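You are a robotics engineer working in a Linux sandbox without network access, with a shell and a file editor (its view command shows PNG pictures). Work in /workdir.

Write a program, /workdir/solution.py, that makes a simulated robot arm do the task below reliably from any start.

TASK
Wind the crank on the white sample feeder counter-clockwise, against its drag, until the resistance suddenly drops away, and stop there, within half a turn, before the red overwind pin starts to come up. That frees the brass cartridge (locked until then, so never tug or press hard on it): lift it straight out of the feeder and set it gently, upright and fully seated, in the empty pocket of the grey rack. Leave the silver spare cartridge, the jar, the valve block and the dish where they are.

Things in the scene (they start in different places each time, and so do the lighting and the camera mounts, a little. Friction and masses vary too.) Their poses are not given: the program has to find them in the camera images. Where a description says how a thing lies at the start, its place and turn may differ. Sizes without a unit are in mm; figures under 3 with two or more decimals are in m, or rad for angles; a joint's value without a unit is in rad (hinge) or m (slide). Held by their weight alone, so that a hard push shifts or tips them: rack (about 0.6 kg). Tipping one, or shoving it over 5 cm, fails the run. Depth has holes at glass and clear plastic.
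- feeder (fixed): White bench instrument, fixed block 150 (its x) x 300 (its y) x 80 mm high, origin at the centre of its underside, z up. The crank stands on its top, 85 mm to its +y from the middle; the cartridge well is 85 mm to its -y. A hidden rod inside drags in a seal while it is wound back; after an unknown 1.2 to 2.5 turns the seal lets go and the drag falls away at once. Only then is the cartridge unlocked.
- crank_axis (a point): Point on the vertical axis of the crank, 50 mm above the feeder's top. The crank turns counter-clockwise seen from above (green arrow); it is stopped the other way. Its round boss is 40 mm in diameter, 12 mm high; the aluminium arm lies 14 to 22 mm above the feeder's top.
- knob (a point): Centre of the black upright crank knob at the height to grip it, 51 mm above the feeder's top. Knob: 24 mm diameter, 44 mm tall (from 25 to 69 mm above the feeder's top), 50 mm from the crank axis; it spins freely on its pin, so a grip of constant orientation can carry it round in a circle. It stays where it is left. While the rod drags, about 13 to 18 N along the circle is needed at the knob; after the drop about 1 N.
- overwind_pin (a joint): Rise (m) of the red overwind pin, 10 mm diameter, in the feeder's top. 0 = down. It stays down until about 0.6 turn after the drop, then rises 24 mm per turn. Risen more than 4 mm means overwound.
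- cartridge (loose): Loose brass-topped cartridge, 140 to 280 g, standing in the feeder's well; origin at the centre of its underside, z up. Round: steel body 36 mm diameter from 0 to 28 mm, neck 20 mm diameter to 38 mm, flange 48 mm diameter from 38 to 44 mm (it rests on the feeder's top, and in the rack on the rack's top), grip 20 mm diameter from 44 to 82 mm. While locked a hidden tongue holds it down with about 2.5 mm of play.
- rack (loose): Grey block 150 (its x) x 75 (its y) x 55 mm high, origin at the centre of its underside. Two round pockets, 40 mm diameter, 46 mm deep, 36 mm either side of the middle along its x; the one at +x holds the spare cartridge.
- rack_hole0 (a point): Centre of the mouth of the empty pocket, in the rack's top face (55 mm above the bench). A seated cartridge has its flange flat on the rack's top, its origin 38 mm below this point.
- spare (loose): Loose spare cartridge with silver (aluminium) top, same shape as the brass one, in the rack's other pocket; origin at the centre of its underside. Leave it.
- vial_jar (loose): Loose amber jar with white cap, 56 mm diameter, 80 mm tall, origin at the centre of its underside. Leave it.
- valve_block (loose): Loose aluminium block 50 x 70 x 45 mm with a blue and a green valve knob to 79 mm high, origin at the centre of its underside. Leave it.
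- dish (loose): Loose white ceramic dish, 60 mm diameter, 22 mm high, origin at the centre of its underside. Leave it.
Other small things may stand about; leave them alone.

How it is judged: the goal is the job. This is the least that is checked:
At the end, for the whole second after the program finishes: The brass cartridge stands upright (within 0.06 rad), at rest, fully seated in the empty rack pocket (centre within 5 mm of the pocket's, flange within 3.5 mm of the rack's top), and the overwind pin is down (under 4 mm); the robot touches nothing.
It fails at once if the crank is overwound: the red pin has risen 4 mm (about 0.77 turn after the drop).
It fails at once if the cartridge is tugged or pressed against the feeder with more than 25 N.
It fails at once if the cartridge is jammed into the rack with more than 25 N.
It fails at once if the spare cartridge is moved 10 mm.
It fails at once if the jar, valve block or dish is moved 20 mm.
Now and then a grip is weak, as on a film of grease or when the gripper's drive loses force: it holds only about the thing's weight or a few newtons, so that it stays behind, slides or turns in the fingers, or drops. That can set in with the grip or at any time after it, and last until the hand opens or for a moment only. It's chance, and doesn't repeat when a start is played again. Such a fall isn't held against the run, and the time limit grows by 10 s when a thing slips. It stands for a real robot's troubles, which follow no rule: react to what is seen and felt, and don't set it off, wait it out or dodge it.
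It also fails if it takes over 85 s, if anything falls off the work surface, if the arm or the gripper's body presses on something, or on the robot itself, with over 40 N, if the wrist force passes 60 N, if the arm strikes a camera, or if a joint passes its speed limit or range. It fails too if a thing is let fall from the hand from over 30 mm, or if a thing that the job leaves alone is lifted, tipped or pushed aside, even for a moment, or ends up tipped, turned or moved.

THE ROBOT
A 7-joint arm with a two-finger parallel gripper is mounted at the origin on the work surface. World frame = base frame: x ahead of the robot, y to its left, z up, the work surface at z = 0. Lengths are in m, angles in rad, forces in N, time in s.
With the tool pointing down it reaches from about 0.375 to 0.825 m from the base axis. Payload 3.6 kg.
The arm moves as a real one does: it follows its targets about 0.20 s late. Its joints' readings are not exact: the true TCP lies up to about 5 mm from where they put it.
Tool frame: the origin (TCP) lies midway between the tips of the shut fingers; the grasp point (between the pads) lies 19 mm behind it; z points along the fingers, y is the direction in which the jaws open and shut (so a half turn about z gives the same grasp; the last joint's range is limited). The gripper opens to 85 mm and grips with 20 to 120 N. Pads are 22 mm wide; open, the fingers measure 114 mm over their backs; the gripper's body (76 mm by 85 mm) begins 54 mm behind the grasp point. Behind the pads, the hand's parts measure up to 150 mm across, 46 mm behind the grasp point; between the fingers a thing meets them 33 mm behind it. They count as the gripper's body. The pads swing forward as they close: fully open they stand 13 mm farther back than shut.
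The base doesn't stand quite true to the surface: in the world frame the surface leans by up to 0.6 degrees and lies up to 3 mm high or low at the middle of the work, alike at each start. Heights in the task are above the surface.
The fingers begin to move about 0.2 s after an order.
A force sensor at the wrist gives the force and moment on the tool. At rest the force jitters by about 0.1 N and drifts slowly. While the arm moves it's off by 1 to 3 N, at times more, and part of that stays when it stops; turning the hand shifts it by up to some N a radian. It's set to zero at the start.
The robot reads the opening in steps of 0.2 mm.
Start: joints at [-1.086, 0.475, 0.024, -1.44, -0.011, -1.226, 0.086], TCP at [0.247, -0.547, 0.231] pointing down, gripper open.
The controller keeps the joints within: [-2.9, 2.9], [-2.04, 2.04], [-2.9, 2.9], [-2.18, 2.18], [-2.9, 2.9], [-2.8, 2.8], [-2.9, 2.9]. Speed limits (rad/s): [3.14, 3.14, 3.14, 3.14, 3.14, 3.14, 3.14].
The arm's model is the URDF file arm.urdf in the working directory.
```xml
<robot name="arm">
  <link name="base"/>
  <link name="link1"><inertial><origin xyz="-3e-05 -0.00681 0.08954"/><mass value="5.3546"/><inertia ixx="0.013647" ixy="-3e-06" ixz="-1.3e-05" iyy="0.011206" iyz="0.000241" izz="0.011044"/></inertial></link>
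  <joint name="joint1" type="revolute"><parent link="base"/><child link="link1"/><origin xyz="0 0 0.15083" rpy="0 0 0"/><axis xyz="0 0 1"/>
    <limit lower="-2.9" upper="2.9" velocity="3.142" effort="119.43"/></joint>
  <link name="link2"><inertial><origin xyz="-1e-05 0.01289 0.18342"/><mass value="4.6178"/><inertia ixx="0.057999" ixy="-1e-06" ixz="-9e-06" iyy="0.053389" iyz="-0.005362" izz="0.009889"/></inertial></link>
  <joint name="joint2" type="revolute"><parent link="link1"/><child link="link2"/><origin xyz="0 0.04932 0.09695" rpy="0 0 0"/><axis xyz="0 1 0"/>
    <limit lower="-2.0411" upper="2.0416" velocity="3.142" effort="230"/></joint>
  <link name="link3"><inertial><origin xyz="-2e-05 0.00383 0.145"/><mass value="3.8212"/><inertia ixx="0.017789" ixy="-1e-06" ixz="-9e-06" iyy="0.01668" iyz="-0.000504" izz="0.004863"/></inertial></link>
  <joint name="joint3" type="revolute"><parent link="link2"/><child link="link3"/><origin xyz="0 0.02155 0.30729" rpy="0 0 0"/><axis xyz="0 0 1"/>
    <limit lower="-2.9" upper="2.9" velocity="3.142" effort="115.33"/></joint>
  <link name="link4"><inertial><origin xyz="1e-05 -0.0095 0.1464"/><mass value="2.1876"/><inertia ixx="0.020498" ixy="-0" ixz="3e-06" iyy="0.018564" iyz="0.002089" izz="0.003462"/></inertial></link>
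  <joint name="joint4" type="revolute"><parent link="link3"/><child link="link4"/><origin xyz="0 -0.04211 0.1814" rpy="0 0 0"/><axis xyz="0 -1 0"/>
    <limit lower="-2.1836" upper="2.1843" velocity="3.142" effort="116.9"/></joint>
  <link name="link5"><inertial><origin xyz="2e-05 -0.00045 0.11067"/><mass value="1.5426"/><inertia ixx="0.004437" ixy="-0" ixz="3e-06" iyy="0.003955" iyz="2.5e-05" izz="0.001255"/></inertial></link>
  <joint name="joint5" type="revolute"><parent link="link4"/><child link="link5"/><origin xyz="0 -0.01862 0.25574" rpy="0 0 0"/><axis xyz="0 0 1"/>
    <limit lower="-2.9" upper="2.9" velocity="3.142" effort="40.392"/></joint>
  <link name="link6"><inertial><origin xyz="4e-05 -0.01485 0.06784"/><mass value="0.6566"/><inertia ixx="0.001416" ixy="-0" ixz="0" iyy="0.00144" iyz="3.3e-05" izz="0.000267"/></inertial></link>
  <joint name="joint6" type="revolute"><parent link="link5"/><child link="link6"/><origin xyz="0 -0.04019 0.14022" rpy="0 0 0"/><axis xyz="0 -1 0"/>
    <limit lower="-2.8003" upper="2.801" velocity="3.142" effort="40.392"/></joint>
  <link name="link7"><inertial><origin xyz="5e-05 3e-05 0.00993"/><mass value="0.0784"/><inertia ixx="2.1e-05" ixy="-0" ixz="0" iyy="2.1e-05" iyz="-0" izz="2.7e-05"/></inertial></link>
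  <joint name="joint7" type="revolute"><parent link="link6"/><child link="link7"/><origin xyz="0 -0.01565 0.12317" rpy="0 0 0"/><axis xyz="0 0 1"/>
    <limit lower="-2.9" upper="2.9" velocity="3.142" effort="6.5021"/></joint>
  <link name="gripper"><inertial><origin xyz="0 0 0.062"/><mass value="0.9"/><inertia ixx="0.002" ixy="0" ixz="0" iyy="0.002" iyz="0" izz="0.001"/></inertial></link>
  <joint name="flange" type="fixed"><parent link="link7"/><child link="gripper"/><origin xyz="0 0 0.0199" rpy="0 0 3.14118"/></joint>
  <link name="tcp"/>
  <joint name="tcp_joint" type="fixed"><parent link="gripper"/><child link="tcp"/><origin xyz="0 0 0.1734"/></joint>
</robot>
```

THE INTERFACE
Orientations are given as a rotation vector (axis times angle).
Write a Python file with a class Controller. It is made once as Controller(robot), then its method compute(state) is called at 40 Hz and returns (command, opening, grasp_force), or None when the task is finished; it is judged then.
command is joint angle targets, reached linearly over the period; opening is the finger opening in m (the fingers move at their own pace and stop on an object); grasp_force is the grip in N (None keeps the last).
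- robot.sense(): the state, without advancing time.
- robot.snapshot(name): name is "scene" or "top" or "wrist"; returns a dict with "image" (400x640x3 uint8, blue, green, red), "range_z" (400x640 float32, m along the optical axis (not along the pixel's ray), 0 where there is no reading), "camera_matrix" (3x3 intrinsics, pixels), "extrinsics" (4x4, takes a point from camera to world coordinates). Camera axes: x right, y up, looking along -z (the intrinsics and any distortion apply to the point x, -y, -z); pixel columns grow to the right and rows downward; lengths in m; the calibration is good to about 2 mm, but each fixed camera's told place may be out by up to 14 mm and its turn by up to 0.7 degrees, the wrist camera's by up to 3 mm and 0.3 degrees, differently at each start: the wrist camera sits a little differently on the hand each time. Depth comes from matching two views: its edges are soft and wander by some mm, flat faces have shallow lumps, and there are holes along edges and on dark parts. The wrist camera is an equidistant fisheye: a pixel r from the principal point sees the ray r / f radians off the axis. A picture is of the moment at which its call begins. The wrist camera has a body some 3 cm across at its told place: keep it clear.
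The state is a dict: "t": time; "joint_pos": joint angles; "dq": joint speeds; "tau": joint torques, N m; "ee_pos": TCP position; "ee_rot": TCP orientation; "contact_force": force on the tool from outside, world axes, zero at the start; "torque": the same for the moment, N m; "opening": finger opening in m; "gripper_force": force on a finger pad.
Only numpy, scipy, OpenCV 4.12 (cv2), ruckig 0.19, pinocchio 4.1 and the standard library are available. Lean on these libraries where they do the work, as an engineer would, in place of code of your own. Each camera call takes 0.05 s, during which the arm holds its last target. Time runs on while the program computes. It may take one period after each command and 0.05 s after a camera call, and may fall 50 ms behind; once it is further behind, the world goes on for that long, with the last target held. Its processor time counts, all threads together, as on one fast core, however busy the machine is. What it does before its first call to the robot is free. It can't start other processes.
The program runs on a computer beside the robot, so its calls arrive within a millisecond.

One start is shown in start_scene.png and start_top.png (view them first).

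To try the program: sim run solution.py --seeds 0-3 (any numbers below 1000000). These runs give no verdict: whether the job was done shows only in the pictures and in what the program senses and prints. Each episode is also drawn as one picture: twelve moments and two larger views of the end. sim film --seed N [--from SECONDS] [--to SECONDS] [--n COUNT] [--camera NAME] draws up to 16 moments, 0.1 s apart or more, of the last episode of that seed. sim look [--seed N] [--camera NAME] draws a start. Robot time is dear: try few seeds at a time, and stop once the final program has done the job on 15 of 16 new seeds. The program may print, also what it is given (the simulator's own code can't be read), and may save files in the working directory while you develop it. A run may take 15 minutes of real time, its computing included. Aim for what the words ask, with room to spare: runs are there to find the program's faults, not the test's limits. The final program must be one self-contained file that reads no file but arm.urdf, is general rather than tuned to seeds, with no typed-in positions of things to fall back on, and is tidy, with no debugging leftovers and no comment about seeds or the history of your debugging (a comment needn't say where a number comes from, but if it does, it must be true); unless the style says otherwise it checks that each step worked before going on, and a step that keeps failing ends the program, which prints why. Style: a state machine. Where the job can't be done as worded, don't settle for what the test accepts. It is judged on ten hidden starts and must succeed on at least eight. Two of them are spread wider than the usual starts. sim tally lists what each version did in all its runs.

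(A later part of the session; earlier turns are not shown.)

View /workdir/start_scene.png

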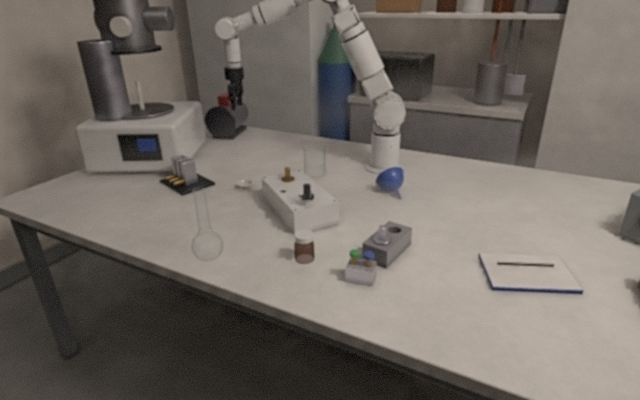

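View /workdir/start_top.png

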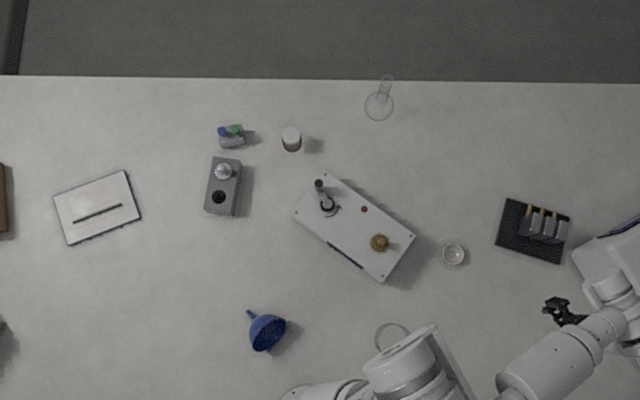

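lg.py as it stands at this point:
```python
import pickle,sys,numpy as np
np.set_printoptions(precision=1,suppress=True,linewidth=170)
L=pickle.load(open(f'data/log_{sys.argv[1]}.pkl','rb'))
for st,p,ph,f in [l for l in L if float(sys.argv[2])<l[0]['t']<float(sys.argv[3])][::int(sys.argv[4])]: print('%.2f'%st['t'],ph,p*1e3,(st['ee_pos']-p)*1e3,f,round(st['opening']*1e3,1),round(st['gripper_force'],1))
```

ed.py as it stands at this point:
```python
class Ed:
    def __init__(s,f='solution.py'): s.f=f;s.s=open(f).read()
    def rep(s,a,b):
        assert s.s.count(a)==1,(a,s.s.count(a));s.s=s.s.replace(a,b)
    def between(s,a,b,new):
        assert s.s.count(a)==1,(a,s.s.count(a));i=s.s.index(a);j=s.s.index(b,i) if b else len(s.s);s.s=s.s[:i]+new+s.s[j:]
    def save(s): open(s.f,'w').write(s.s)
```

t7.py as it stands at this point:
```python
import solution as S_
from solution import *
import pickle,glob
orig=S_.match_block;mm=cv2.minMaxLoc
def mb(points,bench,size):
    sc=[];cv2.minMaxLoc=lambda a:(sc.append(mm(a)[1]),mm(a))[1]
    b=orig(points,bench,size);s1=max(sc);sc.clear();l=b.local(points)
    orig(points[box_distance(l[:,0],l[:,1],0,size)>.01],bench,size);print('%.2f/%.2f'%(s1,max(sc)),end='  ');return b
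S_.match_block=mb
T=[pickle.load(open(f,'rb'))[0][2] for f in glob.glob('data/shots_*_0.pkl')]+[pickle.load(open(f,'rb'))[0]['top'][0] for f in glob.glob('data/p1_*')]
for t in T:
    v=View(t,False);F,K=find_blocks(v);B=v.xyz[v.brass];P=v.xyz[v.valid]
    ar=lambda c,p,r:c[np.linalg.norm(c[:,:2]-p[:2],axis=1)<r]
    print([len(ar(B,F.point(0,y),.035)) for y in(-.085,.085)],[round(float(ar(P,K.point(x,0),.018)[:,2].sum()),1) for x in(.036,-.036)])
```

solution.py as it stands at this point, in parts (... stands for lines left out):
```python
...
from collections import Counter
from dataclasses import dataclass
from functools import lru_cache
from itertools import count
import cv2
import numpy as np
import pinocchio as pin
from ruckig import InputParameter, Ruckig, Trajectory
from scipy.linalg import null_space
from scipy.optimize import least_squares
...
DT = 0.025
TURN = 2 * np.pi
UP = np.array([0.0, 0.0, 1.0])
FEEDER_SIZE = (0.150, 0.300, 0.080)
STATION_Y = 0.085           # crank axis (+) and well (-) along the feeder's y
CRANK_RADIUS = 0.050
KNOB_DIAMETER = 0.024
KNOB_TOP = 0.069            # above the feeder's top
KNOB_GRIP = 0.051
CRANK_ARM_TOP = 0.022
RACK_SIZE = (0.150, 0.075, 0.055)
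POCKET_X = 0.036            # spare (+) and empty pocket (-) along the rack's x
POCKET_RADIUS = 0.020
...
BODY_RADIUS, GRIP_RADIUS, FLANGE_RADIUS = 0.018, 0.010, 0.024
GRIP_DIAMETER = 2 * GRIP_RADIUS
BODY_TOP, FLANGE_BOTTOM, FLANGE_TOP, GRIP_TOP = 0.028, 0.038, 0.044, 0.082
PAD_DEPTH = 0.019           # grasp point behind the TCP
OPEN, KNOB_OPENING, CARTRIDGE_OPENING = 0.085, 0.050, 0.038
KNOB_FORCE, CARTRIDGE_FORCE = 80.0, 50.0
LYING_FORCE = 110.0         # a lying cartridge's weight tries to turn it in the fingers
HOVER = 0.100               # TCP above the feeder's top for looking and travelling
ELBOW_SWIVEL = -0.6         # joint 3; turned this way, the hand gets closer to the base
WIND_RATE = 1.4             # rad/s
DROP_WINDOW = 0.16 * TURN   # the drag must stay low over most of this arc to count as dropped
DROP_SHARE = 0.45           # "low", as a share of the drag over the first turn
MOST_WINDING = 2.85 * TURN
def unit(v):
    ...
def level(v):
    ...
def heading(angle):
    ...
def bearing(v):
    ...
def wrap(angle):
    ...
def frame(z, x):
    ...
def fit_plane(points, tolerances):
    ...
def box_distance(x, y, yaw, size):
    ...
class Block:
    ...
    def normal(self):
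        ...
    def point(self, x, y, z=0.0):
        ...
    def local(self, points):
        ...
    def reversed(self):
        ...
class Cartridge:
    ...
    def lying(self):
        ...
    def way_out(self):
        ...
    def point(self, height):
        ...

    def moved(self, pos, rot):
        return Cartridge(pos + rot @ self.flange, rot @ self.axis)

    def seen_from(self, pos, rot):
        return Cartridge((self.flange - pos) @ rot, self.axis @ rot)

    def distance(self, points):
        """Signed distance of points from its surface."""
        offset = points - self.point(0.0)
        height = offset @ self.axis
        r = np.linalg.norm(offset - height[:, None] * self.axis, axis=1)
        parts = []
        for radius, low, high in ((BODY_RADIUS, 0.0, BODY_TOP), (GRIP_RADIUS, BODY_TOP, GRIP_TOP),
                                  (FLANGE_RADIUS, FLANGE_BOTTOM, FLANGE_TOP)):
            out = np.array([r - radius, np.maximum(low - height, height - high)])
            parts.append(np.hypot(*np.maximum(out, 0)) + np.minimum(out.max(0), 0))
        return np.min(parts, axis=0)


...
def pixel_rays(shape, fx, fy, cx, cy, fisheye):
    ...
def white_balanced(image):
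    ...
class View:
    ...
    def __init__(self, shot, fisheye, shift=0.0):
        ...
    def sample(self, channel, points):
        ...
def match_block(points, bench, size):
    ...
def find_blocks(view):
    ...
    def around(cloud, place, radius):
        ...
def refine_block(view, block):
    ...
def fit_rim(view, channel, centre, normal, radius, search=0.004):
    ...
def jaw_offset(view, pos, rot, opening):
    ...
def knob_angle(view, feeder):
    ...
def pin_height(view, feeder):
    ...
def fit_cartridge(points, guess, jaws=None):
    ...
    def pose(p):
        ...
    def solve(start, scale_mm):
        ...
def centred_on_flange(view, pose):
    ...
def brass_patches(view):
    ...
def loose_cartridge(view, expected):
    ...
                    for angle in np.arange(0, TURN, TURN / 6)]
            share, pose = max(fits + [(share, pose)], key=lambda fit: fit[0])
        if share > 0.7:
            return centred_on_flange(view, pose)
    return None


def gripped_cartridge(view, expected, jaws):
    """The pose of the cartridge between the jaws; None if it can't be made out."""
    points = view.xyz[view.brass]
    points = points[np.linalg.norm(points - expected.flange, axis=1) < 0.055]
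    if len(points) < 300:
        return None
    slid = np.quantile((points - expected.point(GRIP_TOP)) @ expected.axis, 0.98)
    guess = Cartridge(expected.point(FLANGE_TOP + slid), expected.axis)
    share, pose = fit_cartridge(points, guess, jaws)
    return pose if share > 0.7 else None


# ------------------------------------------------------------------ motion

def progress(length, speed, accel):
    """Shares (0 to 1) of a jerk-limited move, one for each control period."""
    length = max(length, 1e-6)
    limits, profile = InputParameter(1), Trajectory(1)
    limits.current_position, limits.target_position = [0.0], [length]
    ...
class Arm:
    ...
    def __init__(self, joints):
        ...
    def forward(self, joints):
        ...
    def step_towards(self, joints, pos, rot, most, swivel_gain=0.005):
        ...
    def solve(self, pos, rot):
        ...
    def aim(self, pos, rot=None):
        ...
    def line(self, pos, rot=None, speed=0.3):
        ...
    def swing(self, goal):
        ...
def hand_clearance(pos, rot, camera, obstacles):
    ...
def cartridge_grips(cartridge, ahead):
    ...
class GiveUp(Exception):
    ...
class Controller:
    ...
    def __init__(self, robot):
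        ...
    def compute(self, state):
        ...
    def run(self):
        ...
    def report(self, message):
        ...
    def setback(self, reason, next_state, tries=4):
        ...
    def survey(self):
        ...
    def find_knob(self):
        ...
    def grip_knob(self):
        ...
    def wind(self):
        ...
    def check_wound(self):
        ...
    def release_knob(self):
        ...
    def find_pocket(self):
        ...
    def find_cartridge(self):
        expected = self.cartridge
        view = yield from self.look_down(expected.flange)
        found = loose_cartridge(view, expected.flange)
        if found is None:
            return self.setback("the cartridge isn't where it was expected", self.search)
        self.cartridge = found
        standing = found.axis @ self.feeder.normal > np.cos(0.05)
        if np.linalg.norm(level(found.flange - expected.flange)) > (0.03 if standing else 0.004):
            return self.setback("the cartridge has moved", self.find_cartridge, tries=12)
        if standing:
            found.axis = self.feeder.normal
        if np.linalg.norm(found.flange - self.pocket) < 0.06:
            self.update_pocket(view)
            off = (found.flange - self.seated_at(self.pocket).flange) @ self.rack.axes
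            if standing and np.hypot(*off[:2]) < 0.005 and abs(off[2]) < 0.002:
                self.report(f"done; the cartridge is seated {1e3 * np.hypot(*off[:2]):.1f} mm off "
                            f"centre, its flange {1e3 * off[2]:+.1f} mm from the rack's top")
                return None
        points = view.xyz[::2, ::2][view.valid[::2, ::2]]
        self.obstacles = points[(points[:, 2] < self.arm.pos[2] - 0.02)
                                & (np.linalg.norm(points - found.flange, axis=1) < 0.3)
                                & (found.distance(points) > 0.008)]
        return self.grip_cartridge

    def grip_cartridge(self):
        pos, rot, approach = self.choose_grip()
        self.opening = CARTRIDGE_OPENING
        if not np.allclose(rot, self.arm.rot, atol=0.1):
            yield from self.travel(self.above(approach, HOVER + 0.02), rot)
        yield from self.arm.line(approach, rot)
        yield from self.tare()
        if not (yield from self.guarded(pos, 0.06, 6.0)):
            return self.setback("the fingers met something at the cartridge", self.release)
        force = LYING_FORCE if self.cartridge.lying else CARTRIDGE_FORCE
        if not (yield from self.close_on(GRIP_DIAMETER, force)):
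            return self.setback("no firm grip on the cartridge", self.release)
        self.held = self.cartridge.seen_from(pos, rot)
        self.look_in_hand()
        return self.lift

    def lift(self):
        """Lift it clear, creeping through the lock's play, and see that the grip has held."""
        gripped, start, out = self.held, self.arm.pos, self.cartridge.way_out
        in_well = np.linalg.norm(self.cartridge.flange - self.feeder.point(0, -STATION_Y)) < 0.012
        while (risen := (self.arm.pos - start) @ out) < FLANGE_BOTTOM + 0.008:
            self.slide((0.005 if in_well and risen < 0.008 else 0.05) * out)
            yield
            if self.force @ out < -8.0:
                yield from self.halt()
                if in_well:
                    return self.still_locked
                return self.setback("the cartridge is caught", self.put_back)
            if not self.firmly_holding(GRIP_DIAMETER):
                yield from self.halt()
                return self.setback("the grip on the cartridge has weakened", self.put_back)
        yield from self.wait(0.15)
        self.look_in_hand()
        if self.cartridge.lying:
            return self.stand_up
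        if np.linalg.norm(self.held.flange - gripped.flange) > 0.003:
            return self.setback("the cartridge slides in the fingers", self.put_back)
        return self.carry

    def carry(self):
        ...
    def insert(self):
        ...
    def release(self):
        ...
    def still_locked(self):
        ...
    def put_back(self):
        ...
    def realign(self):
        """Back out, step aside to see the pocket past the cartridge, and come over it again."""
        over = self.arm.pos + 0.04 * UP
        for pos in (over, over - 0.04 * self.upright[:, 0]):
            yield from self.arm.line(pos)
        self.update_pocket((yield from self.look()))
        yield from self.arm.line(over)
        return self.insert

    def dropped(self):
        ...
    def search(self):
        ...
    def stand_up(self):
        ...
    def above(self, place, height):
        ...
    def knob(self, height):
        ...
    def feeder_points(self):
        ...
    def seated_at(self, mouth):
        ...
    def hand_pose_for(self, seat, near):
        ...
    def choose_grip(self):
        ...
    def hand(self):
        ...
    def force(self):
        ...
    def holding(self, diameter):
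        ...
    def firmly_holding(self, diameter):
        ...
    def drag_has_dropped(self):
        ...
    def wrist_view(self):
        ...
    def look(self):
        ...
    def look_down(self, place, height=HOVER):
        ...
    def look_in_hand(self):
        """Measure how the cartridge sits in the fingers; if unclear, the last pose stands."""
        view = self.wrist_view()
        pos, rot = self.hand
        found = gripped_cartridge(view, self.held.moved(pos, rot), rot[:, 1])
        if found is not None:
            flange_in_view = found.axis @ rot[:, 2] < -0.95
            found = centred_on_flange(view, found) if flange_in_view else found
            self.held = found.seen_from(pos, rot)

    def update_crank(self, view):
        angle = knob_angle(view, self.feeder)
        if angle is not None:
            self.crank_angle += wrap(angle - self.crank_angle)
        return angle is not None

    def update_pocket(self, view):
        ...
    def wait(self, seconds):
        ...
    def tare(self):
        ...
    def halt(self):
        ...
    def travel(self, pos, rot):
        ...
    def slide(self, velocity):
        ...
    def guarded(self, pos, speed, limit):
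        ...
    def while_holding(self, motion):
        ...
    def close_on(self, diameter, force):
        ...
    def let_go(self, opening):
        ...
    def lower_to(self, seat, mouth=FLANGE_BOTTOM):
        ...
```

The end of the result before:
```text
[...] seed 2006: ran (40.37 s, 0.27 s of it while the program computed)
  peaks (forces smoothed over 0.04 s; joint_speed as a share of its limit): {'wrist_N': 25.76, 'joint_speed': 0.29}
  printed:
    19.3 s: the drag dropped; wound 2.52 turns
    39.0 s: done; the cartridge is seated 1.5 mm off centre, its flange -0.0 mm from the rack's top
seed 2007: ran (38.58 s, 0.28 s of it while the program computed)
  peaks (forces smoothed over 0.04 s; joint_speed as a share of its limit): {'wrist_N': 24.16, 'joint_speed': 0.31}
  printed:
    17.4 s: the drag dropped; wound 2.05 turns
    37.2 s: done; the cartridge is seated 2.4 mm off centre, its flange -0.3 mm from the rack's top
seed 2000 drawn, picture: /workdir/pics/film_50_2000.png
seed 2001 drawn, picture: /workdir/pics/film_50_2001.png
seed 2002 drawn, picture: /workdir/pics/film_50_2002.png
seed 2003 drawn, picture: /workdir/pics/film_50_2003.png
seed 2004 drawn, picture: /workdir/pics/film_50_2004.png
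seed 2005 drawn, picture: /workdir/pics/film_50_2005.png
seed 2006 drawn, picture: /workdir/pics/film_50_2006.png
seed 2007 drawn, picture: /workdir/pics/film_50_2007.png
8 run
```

```bash
cd /workdir; sim film --seed 2000 --from 26 --to 33 --n 8 --camera wrist;  sim run dev.py --seeds 2000; f=$(ls -t data/log_* | head -1); i=${f#data/log_}; echo $i; python3 lg.py ${i%.pkl} 28.2 34.5 6
```

```text
picture: /workdir/pics/part_3_2000.png
seed 2000: ran (45.93 s, 0.33 s of it while the program computed)
  peaks (forces smoothed over 0.04 s; joint_speed as a share of its limit): {'wrist_N': 26.85, 'joint_speed': 0.34}
  printed:
    15.2 s: the drag dropped; wound 1.62 turns
     drag 9.0 (p5 7.5) after -1.0; drop at 1.45, stop +0.17 turn pin 2.6 2.6
    32.3 s: the cartridge won't go into the pocket; next: realign
    35.5 s: the cartridge won't go into the pocket; next: realign
    44.5 s: done; the cartridge is seated 0.6 mm off centre, its flange +0.0 mm from the rack's top
     final off [ 0.4 -0.5  0. ] rack moved [-0.9 -0.1  0.1]
     id 24749 survey@0.0 find_knob@0.3 grip_knob@3.1[10N] wind@6.2[28N] check_wound@13.7 find_pocket@15.2 find_cartridge@16.9 grip_cartridge@19.1[6N][0.2 0.  7.2]-0deg lift@22.0[6N][-0.6 -0.2  7.3]0deg carry@24.5 insert@28.0[12N][1.1 0.8 1.4]0deg realign@32.3 insert@34.5[7N][1.1 0.8 1.4]0deg realign@35.5 insert@37.7[7N][-0.5 -0.2  7.4]-0deg release@42.3[3N] find_cartridge@43.5
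seed 2000 drawn, picture: /workdir/pics/film_51_2000.png
1 run
24749.pkl
28.22 insert [540.2 379.7 216.8] [-0.2 -0.8  7.6] [ 0.1 -0.2 -1.5] 18.6 49.0
28.37 insert [539.9 379.9 191.3] [ 0.2  0.9 27.6] [ 0.6 -0.2 -0.2] 18.6 49.0
28.52 insert [539.6 380.2 161.3] [ 1.   1.2 36.2] [ 0.2 -0.  -0.9] 18.6 49.0
28.67 insert [539.4 380.5 131.3] [ 1.   0.6 38.7] [ 0.1  0.2 -1.9] 18.6 49.0
28.82 insert [539.1 380.7 108.4] [ 1.3 -0.4 32.9] [ 0.4  0.6 -2.2] 18.6 49.0
28.97 insert [539.1 380.8 104.1] [ 0.7 -0.3 13.5] [ 0.4 -0.4 -2.3] 18.6 49.0
29.12 insert [539.1 380.8 104.1] [ 0.3 -0.2  3.7] [ 0.2 -0.1 -2.3] 18.6 49.0
29.27 insert [539.1 380.8 104.1] [ 0.3 -0.   1.3] [ 0.3 -0.1 -1.5] 18.6 49.0
29.47 insert [539.1 380.8 100.8] [0.2 0.1 3.3] [-0.2  0.   0.3] 18.6 49.0
29.62 insert [539.1 380.8  99.9] [0.  0.5 1.6] [ 0.2 -0.3 -0.1] 18.6 49.0
29.82 insert [539.1 380.8  99. ] [0.2 0.1 0.8] [-0.2 -0.1 -0.2] 18.6 49.0
29.97 insert [539.1 380.8  98.1] [-0.   0.3  1. ] [-0.  -0.3  0.1] 18.6 49.0
30.17 insert [539.1 380.8  97.2] [0.1 0.4 1. ] [-0.3 -0.1  0.1] 18.6 49.0
30.32 insert [539.1 380.8  96.3] [-0.   0.2  1.1] [-0.2 -0.1 -0.3] 18.6 49.0
30.52 insert [539.  380.8  95.4] [-0.1  0.2  1. ] [-0.  -0.2  0.2] 18.6 49.0
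30.67 insert [539.  380.8  93.1] [-0.   0.1  2.5] [-0.1 -0.1  0.1] 18.6 49.0
30.87 insert [539.  380.9  89.3] [-0.   0.1  3.9] [-0.2 -0.   0.2] 18.6 49.0
31.02 insert [539.  380.9  85.6] [-0.   0.1  4.6] [-0.   0.   0.4] 18.6 49.0
31.22 insert [539.  380.9  81.8] [-0.   0.   4.2] [0.  0.1 0.2] 18.6 49.0
31.37 insert [538.9 380.9  78.1] [0.  0.  4.7] [-0.2 -0.2 -0.1] 18.6 49.0
31.57 insert [538.9 381.   74.3] [ 0.  -0.   4.2] [0.2 0.2 0.1] 18.6 49.0
31.72 insert [538.9 381.   70.6] [ 0.1 -0.   4.7] [ 0.3 -0.2  0. ] 18.6 49.0
31.92 insert [538.9 381.   66.8] [ 0.1 -0.   4.2] [-0.1 -0.3 -0. ] 18.6 49.0
32.07 insert [538.8 381.   63.1] [ 0.1 -0.   4.7] [-0.3  0.2 -0.1] 18.6 49.0
32.27 insert [539.1 380.9  66.4] [ 0. -0. -0.] [-0.   0.5  8.9] 18.6 50.1
32.47 realign [539.1 380.9  69. ] [-0.  -0.  -2.6] [-0.1  0.6  5.3] 18.6 49.5
32.62 realign [539.1 380.9  86.8] [ -1.   -1.2 -19.9] [ 1.7 -0.5 -0.9] 18.6 49.0
32.77 realign [539.1 380.9 104.1] [ -1.   -2.7 -26. ] [-0.1  0.  -1.1] 18.6 49.0
32.92 realign [539.1 380.9 106.4] [  0.7  -1.8 -10.2] [ 0.2 -0.2  0.4] 18.6 49.0
33.07 realign [532.4 382.6 106.4] [ 6.4 -1.9 -3. ] [-0.4  0.1  0.1] 18.6 49.0
33.22 realign [512.3 387.6 106.6] [23.3 -6.9  0.3] [ 1.4 -1.2  0. ] 18.6 49.0
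33.37 realign [500.7 390.5 106.7] [18.  -4.7  0.3] [-0.2  0.3 -0.2] 18.6 49.0
33.52 realign [500.3 390.6 106.7] [0.6 3.8 0.2] [-2.3  2.9 -0.5] 18.6 49.0
33.67 realign [500.3 390.6 106.7] [-0.8  1.7  0.3] [-0.4  0.1 -0.1] 18.6 49.0
33.82 realign [500.3 390.6 106.7] [-0.8  1.   0.1] [-0.3  0.2 -0.1] 18.6 49.0
34.02 realign [500.8 390.5 106.7] [-1.2  0.9 -0. ] [-0.4  0.  -0.1] 18.6 49.0
34.17 realign [513.1 387.4 106.6] [-12.5   2.7   0.1] [-0.8  0.5 -0.1] 18.6 49.0
34.32 realign [533.  382.5 106.4] [-21.5   4.7   3.1] [-0.2 -0.2  0.5] 18.6 49.0
34.47 realign [539.1 380.9 106.4] [-11.4   2.3   1.8] [-0.5  0.3 -0.2] 18.6 49.0
```

```bash
cd /workdir; cat > t9.py <<'E'
from solution import *
import pickle
S=pickle.load(open('data/shots_24749_0.pkl','rb'))
ims=[]
for n,ph,sh,st in [s for s in S if s[1] in('lift','insert')][:5]:
    v=View(sh,True);p,R=st['ee_pos'],pin.exp3(st['ee_rot'])
    z=((v.xyz-p)@R)[...,2];h=cv2.applyColorMap(np.uint8(np.clip((.02-z)/.06,0,1)*255),cv2.COLORMAP_TURBO);h[~v.valid]=0
    print(v.hsv[282,280:295:3].T.tolist())
    ims.append(np.vstack([cv2.resize(i[190:315,225:350],None,fx=2,fy=2,interpolation=0) for i in(sh['image'],h,sh['image']*v.brass[...,None])]))
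cv2.imwrite('m.png',np.hstack(ims))
E
python3 t9.py
```

View /workdir/m.png

```text
[[16, 16, 16, 16, 16], [107, 110, 105, 110, 104], [107, 116, 126, 123, 130]]
[[21, 20, 21, 18, 23], [95, 92, 89, 110, 78], [233, 240, 242, 221, 241]]
[[27, 26, 27, 21, 27], [77, 76, 73, 97, 68], [233, 241, 243, 229, 243]]
[[27, 26, 27, 22, 28], [78, 76, 72, 95, 68], [233, 242, 243, 230, 243]]
[[28, 27, 27, 22, 28], [76, 76, 72, 94, 67], [233, 242, 243, 230, 243]]
```

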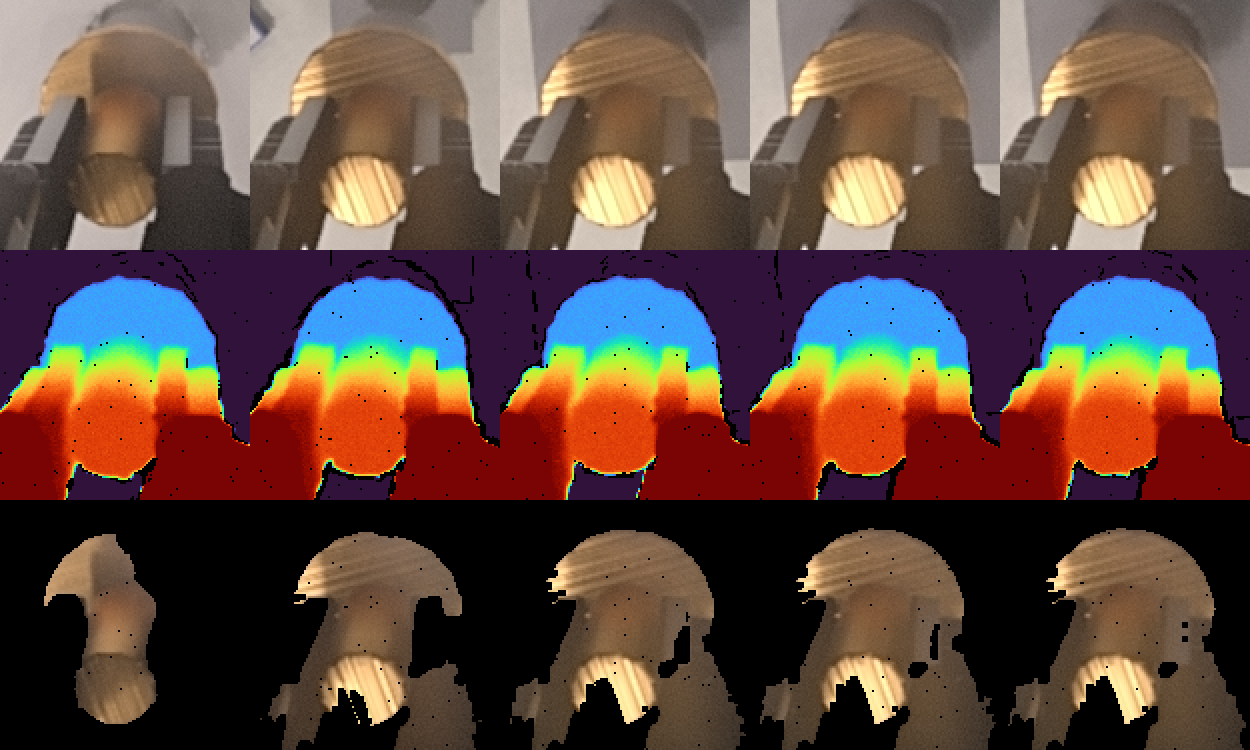

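```bash
cd /workdir; cp solution.py old.py; python3 - <<'E'
from ed import Ed
e=Ed()
e.between("    def distance(self, points):","        parts = []",'''    def cylindrical(self, points):
        """Points' distances from its axis, and their heights above its underside."""
        offset = points - self.point(0.0)
        height = offset @ self.axis
        return np.linalg.norm(offset - height[:, None] * self.axis, axis=1), height

    def distance(self, points):
        """Signed distance of points from its surface."""
        r, height = self.cylindrical(points)
''')
e.between("def gripped_cartridge(","# ------------------------------------------------------------------ motion",'''def standing_cartridge(view, expected):
    """The pose of a cartridge that stands about where expected, or None.

    Its points are picked by place, as glare can wash out its colour.
    """
    points = view.xyz[view.valid]
    r, height = expected.cylindrical(points)
    near = (r < FLANGE_RADIUS) & (height > FLANGE_BOTTOM + 0.003) & (height < GRIP_TOP + 0.008)
    if expected.lying or np.sum(near & (height > GRIP_TOP - 0.004)) < 150:
        return None
    share, pose = fit_cartridge(points[near], expected)
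    return centred_on_flange(view, pose) if share > 0.8 else None


def gripped_cartridge(view, held, pos, rot):
    """The world pose of the cartridge in the hand, given how it last sat there; or None.

    Its points are those between the pads or beyond the fingertips.
    """
    points = (view.xyz[view.valid] - pos) @ rot
    _, y, z = points.T
    points = points[(z > np.where(abs(y) < 0.006, -0.042, 0.002)) & (z < 0.08) & (abs(y) < 0.03)]
    r, height = held.cylindrical(points)
    near = (r < FLANGE_RADIUS) & (height > 0.005) & (height < GRIP_TOP + 0.008)
    if near.sum() < 300:
        return None
    slid = np.quantile(height[near], 0.98) - GRIP_TOP
    guess = Cartridge(held.point(FLANGE_TOP + slid), held.axis)
    share, pose = fit_cartridge(points[near], guess, jaws=[0.0, 1.0, 0.0])
    if share < 0.7:
        return None
    flange_in_view = pose.axis[2] < -0.95
    pose = pose.moved(pos, rot)
    return centred_on_flange(view, pose) if flange_in_view else pose


''')
e.between('''        view = self.wrist_view()
        pos, rot = self.hand
        found = gripped''',"    def update_crank(",'''        found = gripped_cartridge(self.wrist_view(), self.held, *self.hand)
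        if found is not None:
            self.held = found.seen_from(*self.hand)

''')
e.rep("        found = loose_cartridge(view, expected.flange)\n","        found = standing_cartridge(view, expected) or loose_cartridge(view, expected.flange)\n")
e.rep("over = self.arm.pos + 0.04 * UP","over = self.hand_pose_for(self.seated_at(self.pocket), self.arm.rot)[0] + 0.055 * UP")
e.between('''        if np.linalg.norm(found.flange - self.pocket) < 0.06:''',"    def grip_cartridge(",'''        points = view.xyz[::2, ::2][view.valid[::2, ::2]]
        self.obstacles = points[(points[:, 2] < self.arm.pos[2] - 0.02)
                                & (np.linalg.norm(points - found.flange, axis=1) < 0.3)
                                & (found.distance(points) > 0.008)]
        if np.linalg.norm(found.flange - self.pocket) > 0.06:
            return self.grip_cartridge
        self.update_pocket(view)
        off = (found.flange - self.seated_at(self.pocket).flange) @ self.rack.axes
        if not standing or np.hypot(*off[:2]) > 0.005 or abs(off[2]) > 0.002:
            return self.setback("the cartridge isn't seated", self.grip_cartridge)
        self.report(f"done; the cartridge is seated {1e3 * np.hypot(*off[:2]):.1f} mm off centre, "
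                    f"its flange {1e3 * off[2]:+.1f} mm from the rack's top")
        return None

''')
e.rep('''            return self.stand_up
''','''            return self.setback("the cartridge was lying", self.stand_up)
''')
e.save()
E
cat > t10.py <<'E'
from solution import *
import old,pickle,glob,time
np.set_printoptions(precision=1,suppress=True,linewidth=170)
ang=lambda c:np.degrees(np.arctan2(c.axis[0],-c.axis[2]))
for f in sorted(glob.glob('data/shots_*')):
    S=pickle.load(open(f,'rb'));U=[];D=[];miss=0;T=[];ST=[]
    for n,ph,sh,st in S:
        if n!='wrist':continue
        v=View(sh,True);p,R=st['ee_pos'],pin.exp3(st['ee_rot'])
        if ph=='find_cartridge':
            c=loose_cartridge(v,p-.1*UP)
            if c and not c.lying:
                s=standing_cartridge(v,Cartridge(c.flange+[.002,-.002,.001],UP))
                ST.append(None if s is None else np.r_[(s.flange-c.flange)*1e3,np.degrees(np.arccos(min(1,s.axis@c.axis)))])
        if not .015<st['opening']<.0205: continue
        if st['gripper_force']<80:
            t=time.process_time();c=gripped_cartridge(v,Cartridge(np.array([0,0,.007]),-UP),p,R);T.append(time.process_time()-t)
            if c is None: miss+=1;continue
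            c=c.seen_from(p,R);U.append(np.r_[c.flange*1e3,ang(c)])
        else:
            best=None
            for a in np.radians([50,65,80]):
                ax=-np.array([np.sin(a),0,np.cos(a)]);g=Cartridge(np.array([0,0,-.011])-.022*ax,ax)
                o=old.gripped_cartridge(v,g.moved(p,R),R[:,1])
                if o and abs(ang(o.seen_from(p,R))+np.degrees(a))<7: best=g,o.seen_from(p,R)
            if best:
                c=gripped_cartridge(v,best[0],p,R)
                if c is None: miss+=1;continue
                c=c.seen_from(p,R);D.append(np.r_[(c.flange-best[1].flange)*1e3,ang(c)-ang(best[1])])
    print(f[11:],len(U),len(D),'miss',miss,U and (np.min(U,0),np.max(U,0)),D and abs(np.array(D)).max(0),T and round(max(T),3));print('    ',*ST)
E
OMP_NUM_THREADS=1 python3 t10.py
```

```text
24749_0.pkl 18 0 miss 0 (array([-0.6, -0.7,  7.3, -0.5]), array([ 0.3, -0.5,  7.6,  0.6])) [] 0.062
     [ 0.  -0.  -0.2  0.7]
24749_1.pkl 13 0 miss 0 (array([-0.5, -0.8,  7.3, -1.4]), array([ 0.4, -0.5,  7.6,  0.3])) [] 0.069
     [ 0.2 -0.1 -0.1  0.7]
42620_0.pkl 11 0 miss 0 (array([-0. ,  1.5,  7.4, -0.8]), array([ 1. ,  2. , 12.2,  0. ])) [] 0.063
     [-0.2 -0.1 -0.   0.5] [0.1 0.  0.1 0.2]
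42620_1.pkl 11 0 miss 0 (array([ 0.6,  1.8, 12. , -1.4]), array([ 1.3,  2. , 12.3,  0.4])) [] 0.061
     [0.1 0.2 0.  0.1]
43714_0.pkl 3 10 miss 0 (array([ 0.2, -0.2,  6.9,  0.2]), array([0.6, 0.3, 7. , 0.5])) [0.3 0.  0.1 0.5] 0.046
     [-0.  -0.2  0.1  0.3] [-0.1  0.1  0.   0.5] [-0.1 -0.   0.   0.4] [-0.1  0.1 -0.   0.5]
43714_1.pkl 15 0 miss 0 (array([-0.1, -0.2,  6.9, -0.7]), array([1. , 0.3, 7.2, 0.6])) [] 0.058
     [-0.  -0.   0.1  0.7]
49898_0.pkl 15 0 miss 0 (array([ 0.5, -1.5,  6.9, -0.6]), array([ 1.1, -0.7,  7.2,  0.8])) [] 0.061
     [ 0.1 -0.1  0.1  0.7] [ 0.1 -0.1 -0.1  0.3] [-0.1 -0.   0.1  0.9]
56480_0.pkl 2 11 miss 0 (array([ 0.9, -2. ,  6.9, -0. ]), array([ 1.1, -2. ,  7. ,  0.5])) [0.4 0.  0.4 1.1] 0.053
     [ 0.1  0.2 -0.   0.8] [-0.  -0.1  0.   0.5]
56480_1.pkl 15 0 miss 0 (array([ 0.6, -2. ,  7.1, -0.9]), array([ 1.2, -2. ,  7.3,  0.6])) [] 0.061
     [ 0.1 -0.1 -0.   0.3]
69661_0.pkl 15 0 miss 0 (array([ 0.1,  0.8,  6.5, -0.7]), array([1.9, 1.5, 6.9, 0.9])) [] 0.053
     [0.2 0.  0.1 0.2] [ 0.  -0.1  0.1  0.4] [ 0.1  0.1 -0.   0.5]
69661_1.pkl 2 0 miss 0 (array([1. , 1. , 6.7, 0.3]), array([1.2, 1. , 6.7, 0.9])) [] 0.057
     [ 0.   0.1 -0.   0.2]
76889_0.pkl 6 8 miss 0 (array([ 0.1, -2. ,  6.5,  0.2]), array([ 1. , -1.2,  6.7,  0.9])) [0.4 0.  0.2 1.1] 0.052
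     [ 0.1 -0.2 -0.   0.9] [ 0.1  0.  -0.1  0.5]
76889_1.pkl 10 0 miss 0 (array([ 0.8, -1.7,  6.6, -0.7]), array([ 1.2, -1.5,  6.9,  1.3])) [] 0.056
     [-0.   0.   0.1  0.1]
87062_0.pkl 5 9 miss 0 (array([-0. , -0.5,  7. , -0.4]), array([0.5, 0.3, 7.1, 0.2])) [0.6 0.  0.2 0.9] 0.055
     [ 0.2  0.2 -0.   0.4] [ 0.1 -0.  -0.   0.6]
87062_1.pkl 12 0 miss 0 (array([ 0.2,  0. ,  7.1, -0.8]), array([0.7, 0.5, 7.3, 0.6])) [] 0.056
     [-0.2 -0.1  0.   0.8]
```

```bash
cd /workdir; sed -i 's/over - 0.04 \* self.upright/over - 0.035 * self.upright/' solution.py; md5sum solution.py; cat solution.py devtail.py f_misc.py > dev_misc.py; sim run dev_misc.py --seeds 2000
```

```text
b886ef33d497a423528290f65ee000f2  solution.py
seed 2000: ran (62.7 s, 0.45 s of it while the program computed)
  peaks (forces smoothed over 0.04 s; joint_speed as a share of its limit): {'wrist_N': 26.73, 'joint_speed': 0.33}
  printed:
    inject knob loss 8.6167
    9.0 s: the knob slipped; next: release_knob
    inject false drop
    19.1 s: the drag dropped; wound 1.09 turns
     drag 8.6 (p5 0.1) after 9.1; drop at 1.02, stop +0.07 turn pin 2.7 2.7
    28.3 s: the cartridge is still locked; next: find_knob
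    37.2 s: the drag dropped; wound 1.63 turns
     drag 8.6 (p5 -0.1) after -0.4; drop at 1.45, stop +0.18 turn pin 2.7 2.8
    inject pocket error
    52.4 s: the cartridge won't go into the pocket; next: realign
    61.2 s: done; the cartridge is seated 1.1 mm off centre, its flange -0.0 mm from the rack's top
     final off [ 0.6 -0.9 -0. ] rack moved [0.5 0.1 0.1]
     id 24749 survey@0.0 find_knob@0.4 grip_knob@3.2[10N] wind@6.2[22N] release_knob@9.0 find_knob@10.1 grip_knob@11.4[8N] wind@14.6[28N] check_wound@17.5 find_pocket@19.1 find_cartridge@21.0 grip_cartridge@23.2[7N][-0.   0.   7.1]0deg lift@26.0[13N][-0.   0.   7.1]0deg still_locked@27.2[12N] find_knob@28.3 grip_knob@29.8[6N] wind@33.0[21N] check_wound@35.7 find_pocket@37.2 find_cartridge@38.9 grip_cartridge@41.1[6N][0.1 0.  7.1]1deg lift@44.0[6N][-0.2  0.   7.2]-0deg carry@46.5 insert@50.0[5N][-0.2 -0.2  7.3]0deg realign@52.4 insert@54.4[5N][0.2 0.  7.3]0deg release@59.0[6N] find_cartridge@60.2
seed 2000 drawn, picture: /workdir/pics/film_52_2000.png
1 run
```

```bash
cd /workdir; sim run solution.py --seeds 3000-3007 | grep -v drawn
```

```text
seed 3000: ran (40.63 s, 0.25 s of it while the program computed)
  peaks (forces smoothed over 0.04 s; joint_speed as a share of its limit): {'wrist_N': 27.91, 'joint_speed': 0.3}
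  printed:
    15.0 s: the drag dropped; wound 1.50 turns
    21.5 s: no firm grip on the cartridge; next: release
    39.3 s: done; the cartridge is seated 1.5 mm off centre, its flange -0.2 mm from the rack's top
seed 3001: ran (38.05 s, 0.28 s of it while the program computed)
  peaks (forces smoothed over 0.04 s; joint_speed as a share of its limit): {'wrist_N': 25.7, 'joint_speed': 0.3}
  printed:
    18.3 s: the drag dropped; wound 2.17 turns
    36.7 s: done; the cartridge is seated 1.0 mm off centre, its flange -0.0 mm from the rack's top
seed 3002: ran (38.82 s, 0.27 s of it while the program computed)
  peaks (forces smoothed over 0.04 s; joint_speed as a share of its limit): {'wrist_N': 27.16, 'joint_speed': 0.29}
  printed:
    18.8 s: the drag dropped; wound 2.43 turns
    37.5 s: done; the cartridge is seated 0.6 mm off centre, its flange -0.0 mm from the rack's top
seed 3003: ran (38.27 s, 0.24 s of it while the program computed)
  peaks (forces smoothed over 0.04 s; joint_speed as a share of its limit): {'wrist_N': 27.11, 'joint_speed': 0.3}
  printed:
    18.2 s: the drag dropped; wound 2.19 turns
    36.9 s: done; the cartridge is seated 0.5 mm off centre, its flange -0.3 mm from the rack's top
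seed 3004: ran (35.25 s, 0.23 s of it while the program computed)
  peaks (forces smoothed over 0.04 s; joint_speed as a share of its limit): {'wrist_N': 30.69, 'joint_speed': 0.33}
  printed:
    15.0 s: the drag dropped; wound 1.53 turns
    33.9 s: done; the cartridge is seated 0.4 mm off centre, its flange +0.2 mm from the rack's top
seed 3005: ran (37.88 s, 0.26 s of it while the program computed)
  peaks (forces smoothed over 0.04 s; joint_speed as a share of its limit): {'wrist_N': 30.73, 'joint_speed': 0.3}
  printed:
    18.7 s: the drag dropped; wound 2.36 turns
    36.5 s: done; the cartridge is seated 2.0 mm off centre, its flange +0.1 mm from the rack's top
seed 3006: ran (38.13 s, 0.35 s of it while the program computed)
  peaks (forces smoothed over 0.04 s; joint_speed as a share of its limit): {'wrist_N': 23.57, 'joint_speed': 0.31}
  printed:
    16.7 s: the drag dropped; wound 1.85 turns
    36.8 s: done; the cartridge is seated 1.6 mm off centre, its flange +0.0 mm from the rack's top
seed 3007: ran (38.12 s, 0.29 s of it while the program computed)
  peaks (forces smoothed over 0.04 s; joint_speed as a share of its limit): {'wrist_N': 30.04, 'joint_speed': 0.3}
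  printed:
    18.4 s: the drag dropped; wound 2.21 turns
    36.8 s: done; the cartridge is seated 1.3 mm off centre, its flange -0.0 mm from the rack's top
8 run
```

```bash
cd /workdir; sim run solution.py --seeds 3008-3015 | grep -v drawn; python3 - <<'E'
import cv2,glob,numpy as np
T=[]
for s in range(3000,3016):
    im=cv2.imread(glob.glob(f'pics/film_*_{s}.png')[0])
    t=np.hstack([cv2.resize(im[80:190,60:260],(300,165)),cv2.resize(im[530:640,960:1160],(300,165)),cv2.resize(im[690:965,50:550],(300,165))]);cv2.putText(t,str(s),(2,160),0,.5,(0,255,255));T.append(t)
cv2.imwrite('m.png',np.vstack([np.hstack(T[i:i+2]) for i in range(0,16,2)]))
E
```

View /workdir/m.png

```text
seed 3008: ran (39.1 s, 0.3 s of it while the program computed)
  peaks (forces smoothed over 0.04 s; joint_speed as a share of its limit): {'wrist_N': 30.72, 'joint_speed': 0.31}
  printed:
    18.1 s: the drag dropped; wound 2.25 turns
    37.8 s: done; the cartridge is seated 1.4 mm off centre, its flange -0.1 mm from the rack's top
seed 3009: ran (39.55 s, 0.25 s of it while the program computed)
  peaks (forces smoothed over 0.04 s; joint_speed as a share of its limit): {'wrist_N': 28.45, 'joint_speed': 0.3}
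  printed:
    19.0 s: the drag dropped; wound 2.40 turns
    38.2 s: done; the cartridge is seated 2.0 mm off centre, its flange -0.5 mm from the rack's top
seed 3010: ran (36.43 s, 0.28 s of it while the program computed)
  peaks (forces smoothed over 0.04 s; joint_speed as a share of its limit): {'wrist_N': 29.84, 'joint_speed': 0.3}
  printed:
    15.1 s: the drag dropped; wound 1.59 turns
    35.1 s: done; the cartridge is seated 1.5 mm off centre, its flange -0.1 mm from the rack's top
seed 3011: ran (34.39 s, 0.24 s of it while the program computed)
  peaks (forces smoothed over 0.04 s; joint_speed as a share of its limit): {'wrist_N': 29.53, 'joint_speed': 0.3}
  printed:
    14.4 s: the drag dropped; wound 1.36 turns
    33.0 s: done; the cartridge is seated 1.4 mm off centre, its flange -0.0 mm from the rack's top
seed 3012: ran (38.1 s, 0.25 s of it while the program computed)
  peaks (forces smoothed over 0.04 s; joint_speed as a share of its limit): {'wrist_N': 28.17, 'joint_speed': 0.31}
  printed:
    17.9 s: the drag dropped; wound 2.10 turns
    36.8 s: done; the cartridge is seated 1.0 mm off centre, its flange -0.0 mm from the rack's top
seed 3013: ran (37.4 s, 0.25 s of it while the program computed)
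  peaks (forces smoothed over 0.04 s; joint_speed as a share of its limit): {'wrist_N': 27.92, 'joint_speed': 0.3}
  printed:
    15.3 s: the drag dropped; wound 1.65 turns
    36.0 s: done; the cartridge is seated 2.0 mm off centre, its flange +0.1 mm from the rack's top
seed 3014: ran (40.24 s, 0.22 s of it while the program computed)
  peaks (forces smoothed over 0.04 s; joint_speed as a share of its limit): {'wrist_N': 26.66, 'joint_speed': 0.31}
  printed:
    18.8 s: the drag dropped; wound 2.32 turns
    38.9 s: done; the cartridge is seated 0.5 mm off centre, its flange -0.1 mm from the rack's top
seed 3015: ran (40.01 s, 0.26 s of it while the program computed)
  peaks (forces smoothed over 0.04 s; joint_speed as a share of its limit): {'wrist_N': 23.06, 'joint_speed': 0.32}
  printed:
    18.7 s: the drag dropped; wound 2.35 turns
    38.7 s: done; the cartridge is seated 1.1 mm off centre, its flange -0.1 mm from the rack's top
8 run
```

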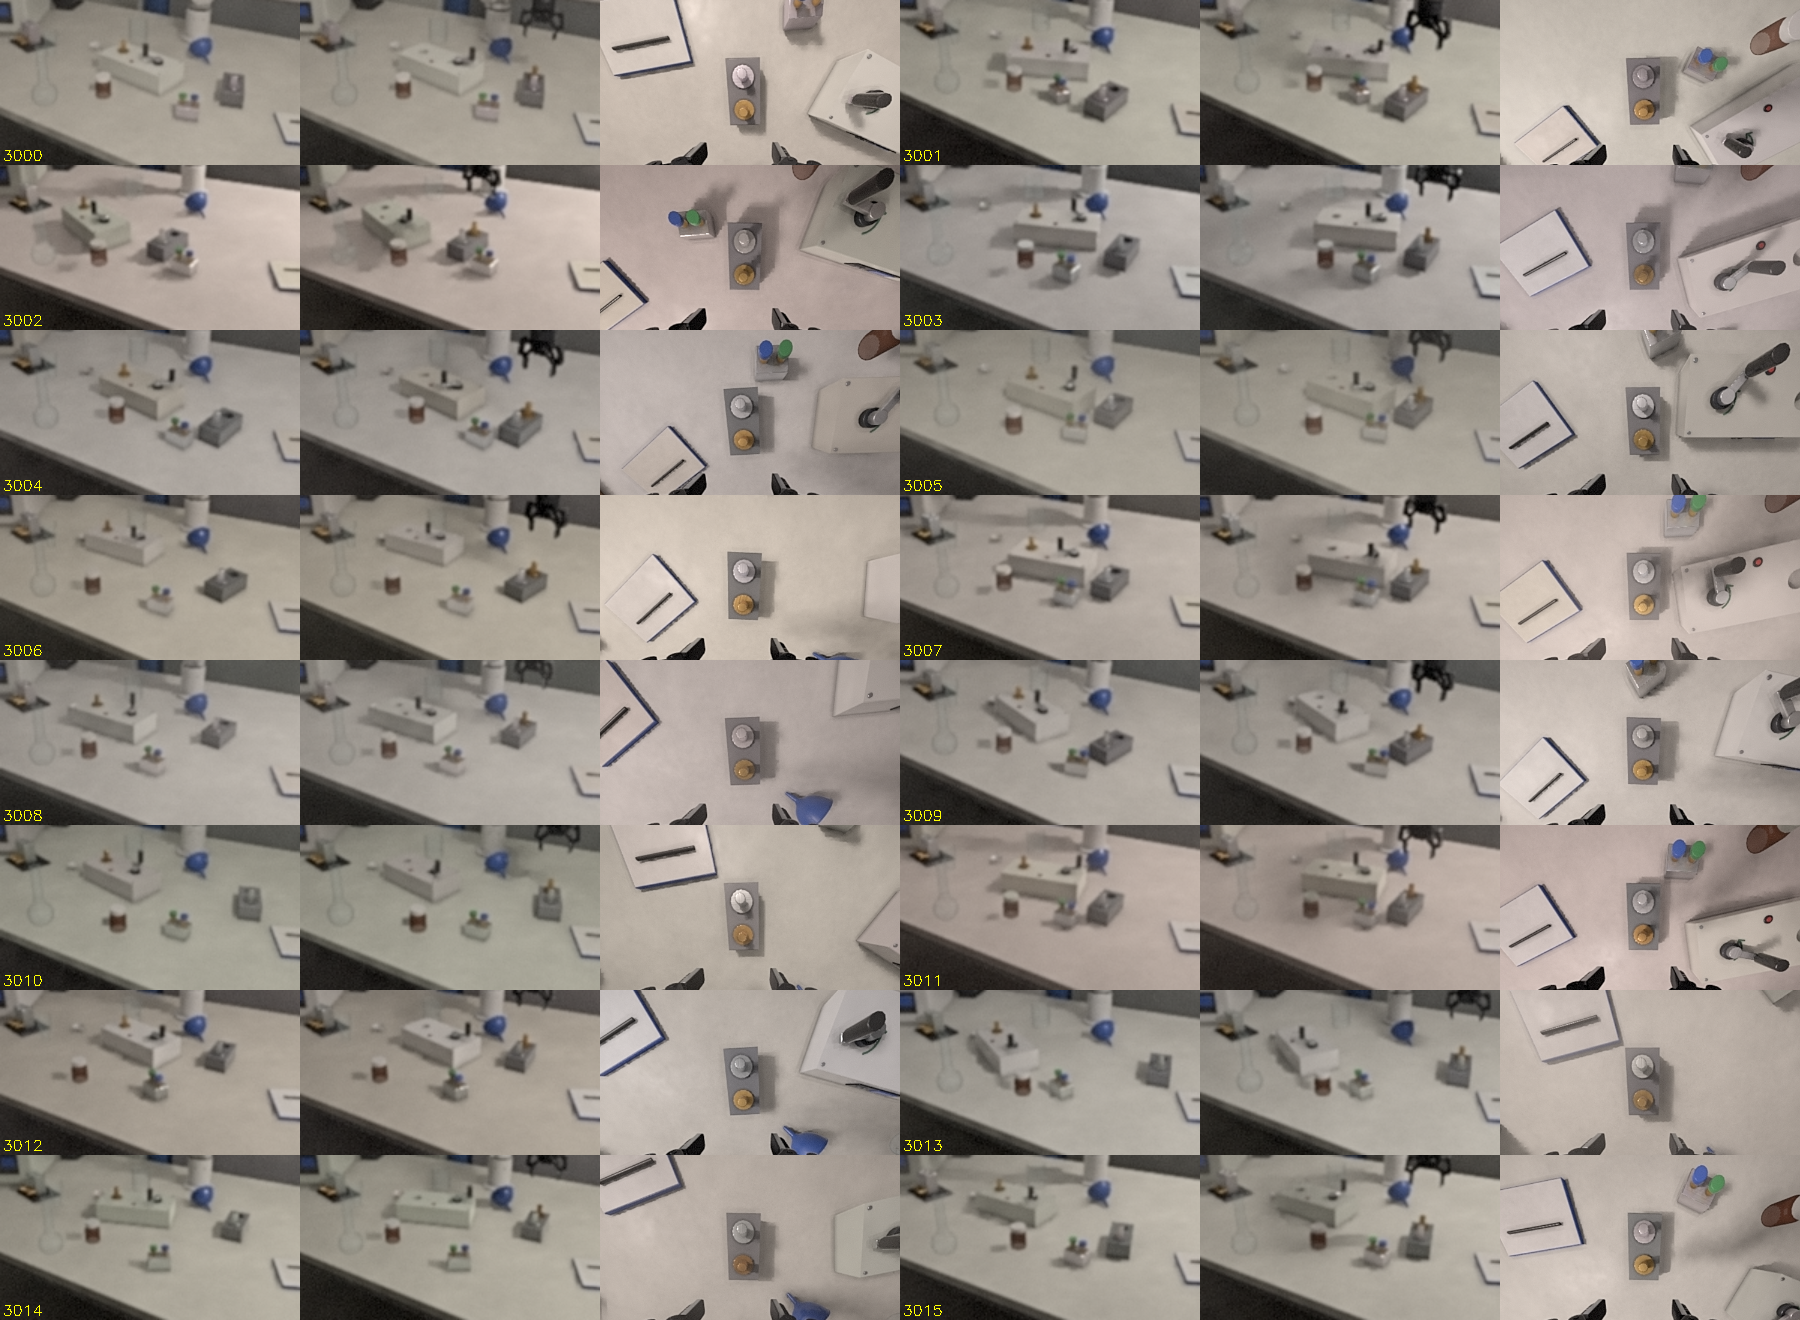

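```bash
cd /workdir; md5sum solution.py; grep -nE "seed|pickle|open\(|print\(|debug" solution.py; sim tally; mkdir -p dev && mv probe*.py dev*.py f_*.py t[0-9]*.py v[0-9].py base.py head.py arm.py cart.py lib.py ed.py lg.py old.py m.png m2.png data dev/; rm -rf __pycache__; ls
```

```text
b886ef33d497a423528290f65ee000f2  solution.py
587:        print(f"{self.sensed['t']:.1f} s: {message}")
versions 1-7: 24 runs
version 8, dev_misc.py: 1 runs, on seeds 13; peak wrist force 0 N, highest fall 0 mm, largest shift of a thing to be left alone 0 mm
version 9, dev_drop.py: 3 runs, on seeds 1,14-15; peak wrist force 0 N, highest fall 0 mm, largest shift of a thing to be left alone 0 mm
version 10, dev_misc.py: 1 runs, on seeds 13; peak wrist force 24 N, highest fall 0 mm, largest shift of a thing to be left alone 0 mm
version 11, dev_drop.py: 3 runs, on seeds 1,14-15; peak wrist force 25 N, highest fall 84 mm, largest shift of a thing to be left alone 0 mm
version 12, solution.py: 4 runs, on seeds 100-103; peak wrist force 42 N, highest fall 0 mm, largest shift of a thing to be left alone 0 mm
version 13, dev.py: 1 runs, on seeds 103; peak wrist force 43 N, highest fall 0 mm, largest shift of a thing to be left alone 0 mm
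version 14, dev.py: 2 runs, on seeds 102-103; peak wrist force 28 N, highest fall 0 mm, largest shift of a thing to be left alone 0 mm
version 15, dev.py: 2 runs, on seeds 103,2000; peak wrist force 27 N, highest fall 0 mm, largest shift of a thing to be left alone 1 mm
version 16, dev_drop.py: 2 runs, on seeds 3,15; peak wrist force 26 N, highest fall 142 mm, largest shift of a thing to be left alone 0 mm
version 17, solution.py: 8 runs, on seeds 2000-2007; peak wrist force 31 N, highest fall 0 mm, largest shift of a thing to be left alone 0 mm
version 18, dev_misc.py: 1 runs, on seeds 2000; peak wrist force 27 N, highest fall 0 mm, largest shift of a thing to be left alone 0 mm
version 19, solution.py as it stands: 16 runs, on seeds 3000-3015; peak wrist force 31 N, highest fall 0 mm, largest shift of a thing to be left alone 0 mm
arm.urdf
dev
pics
solution.py
start_scene.png
start_top.png
```

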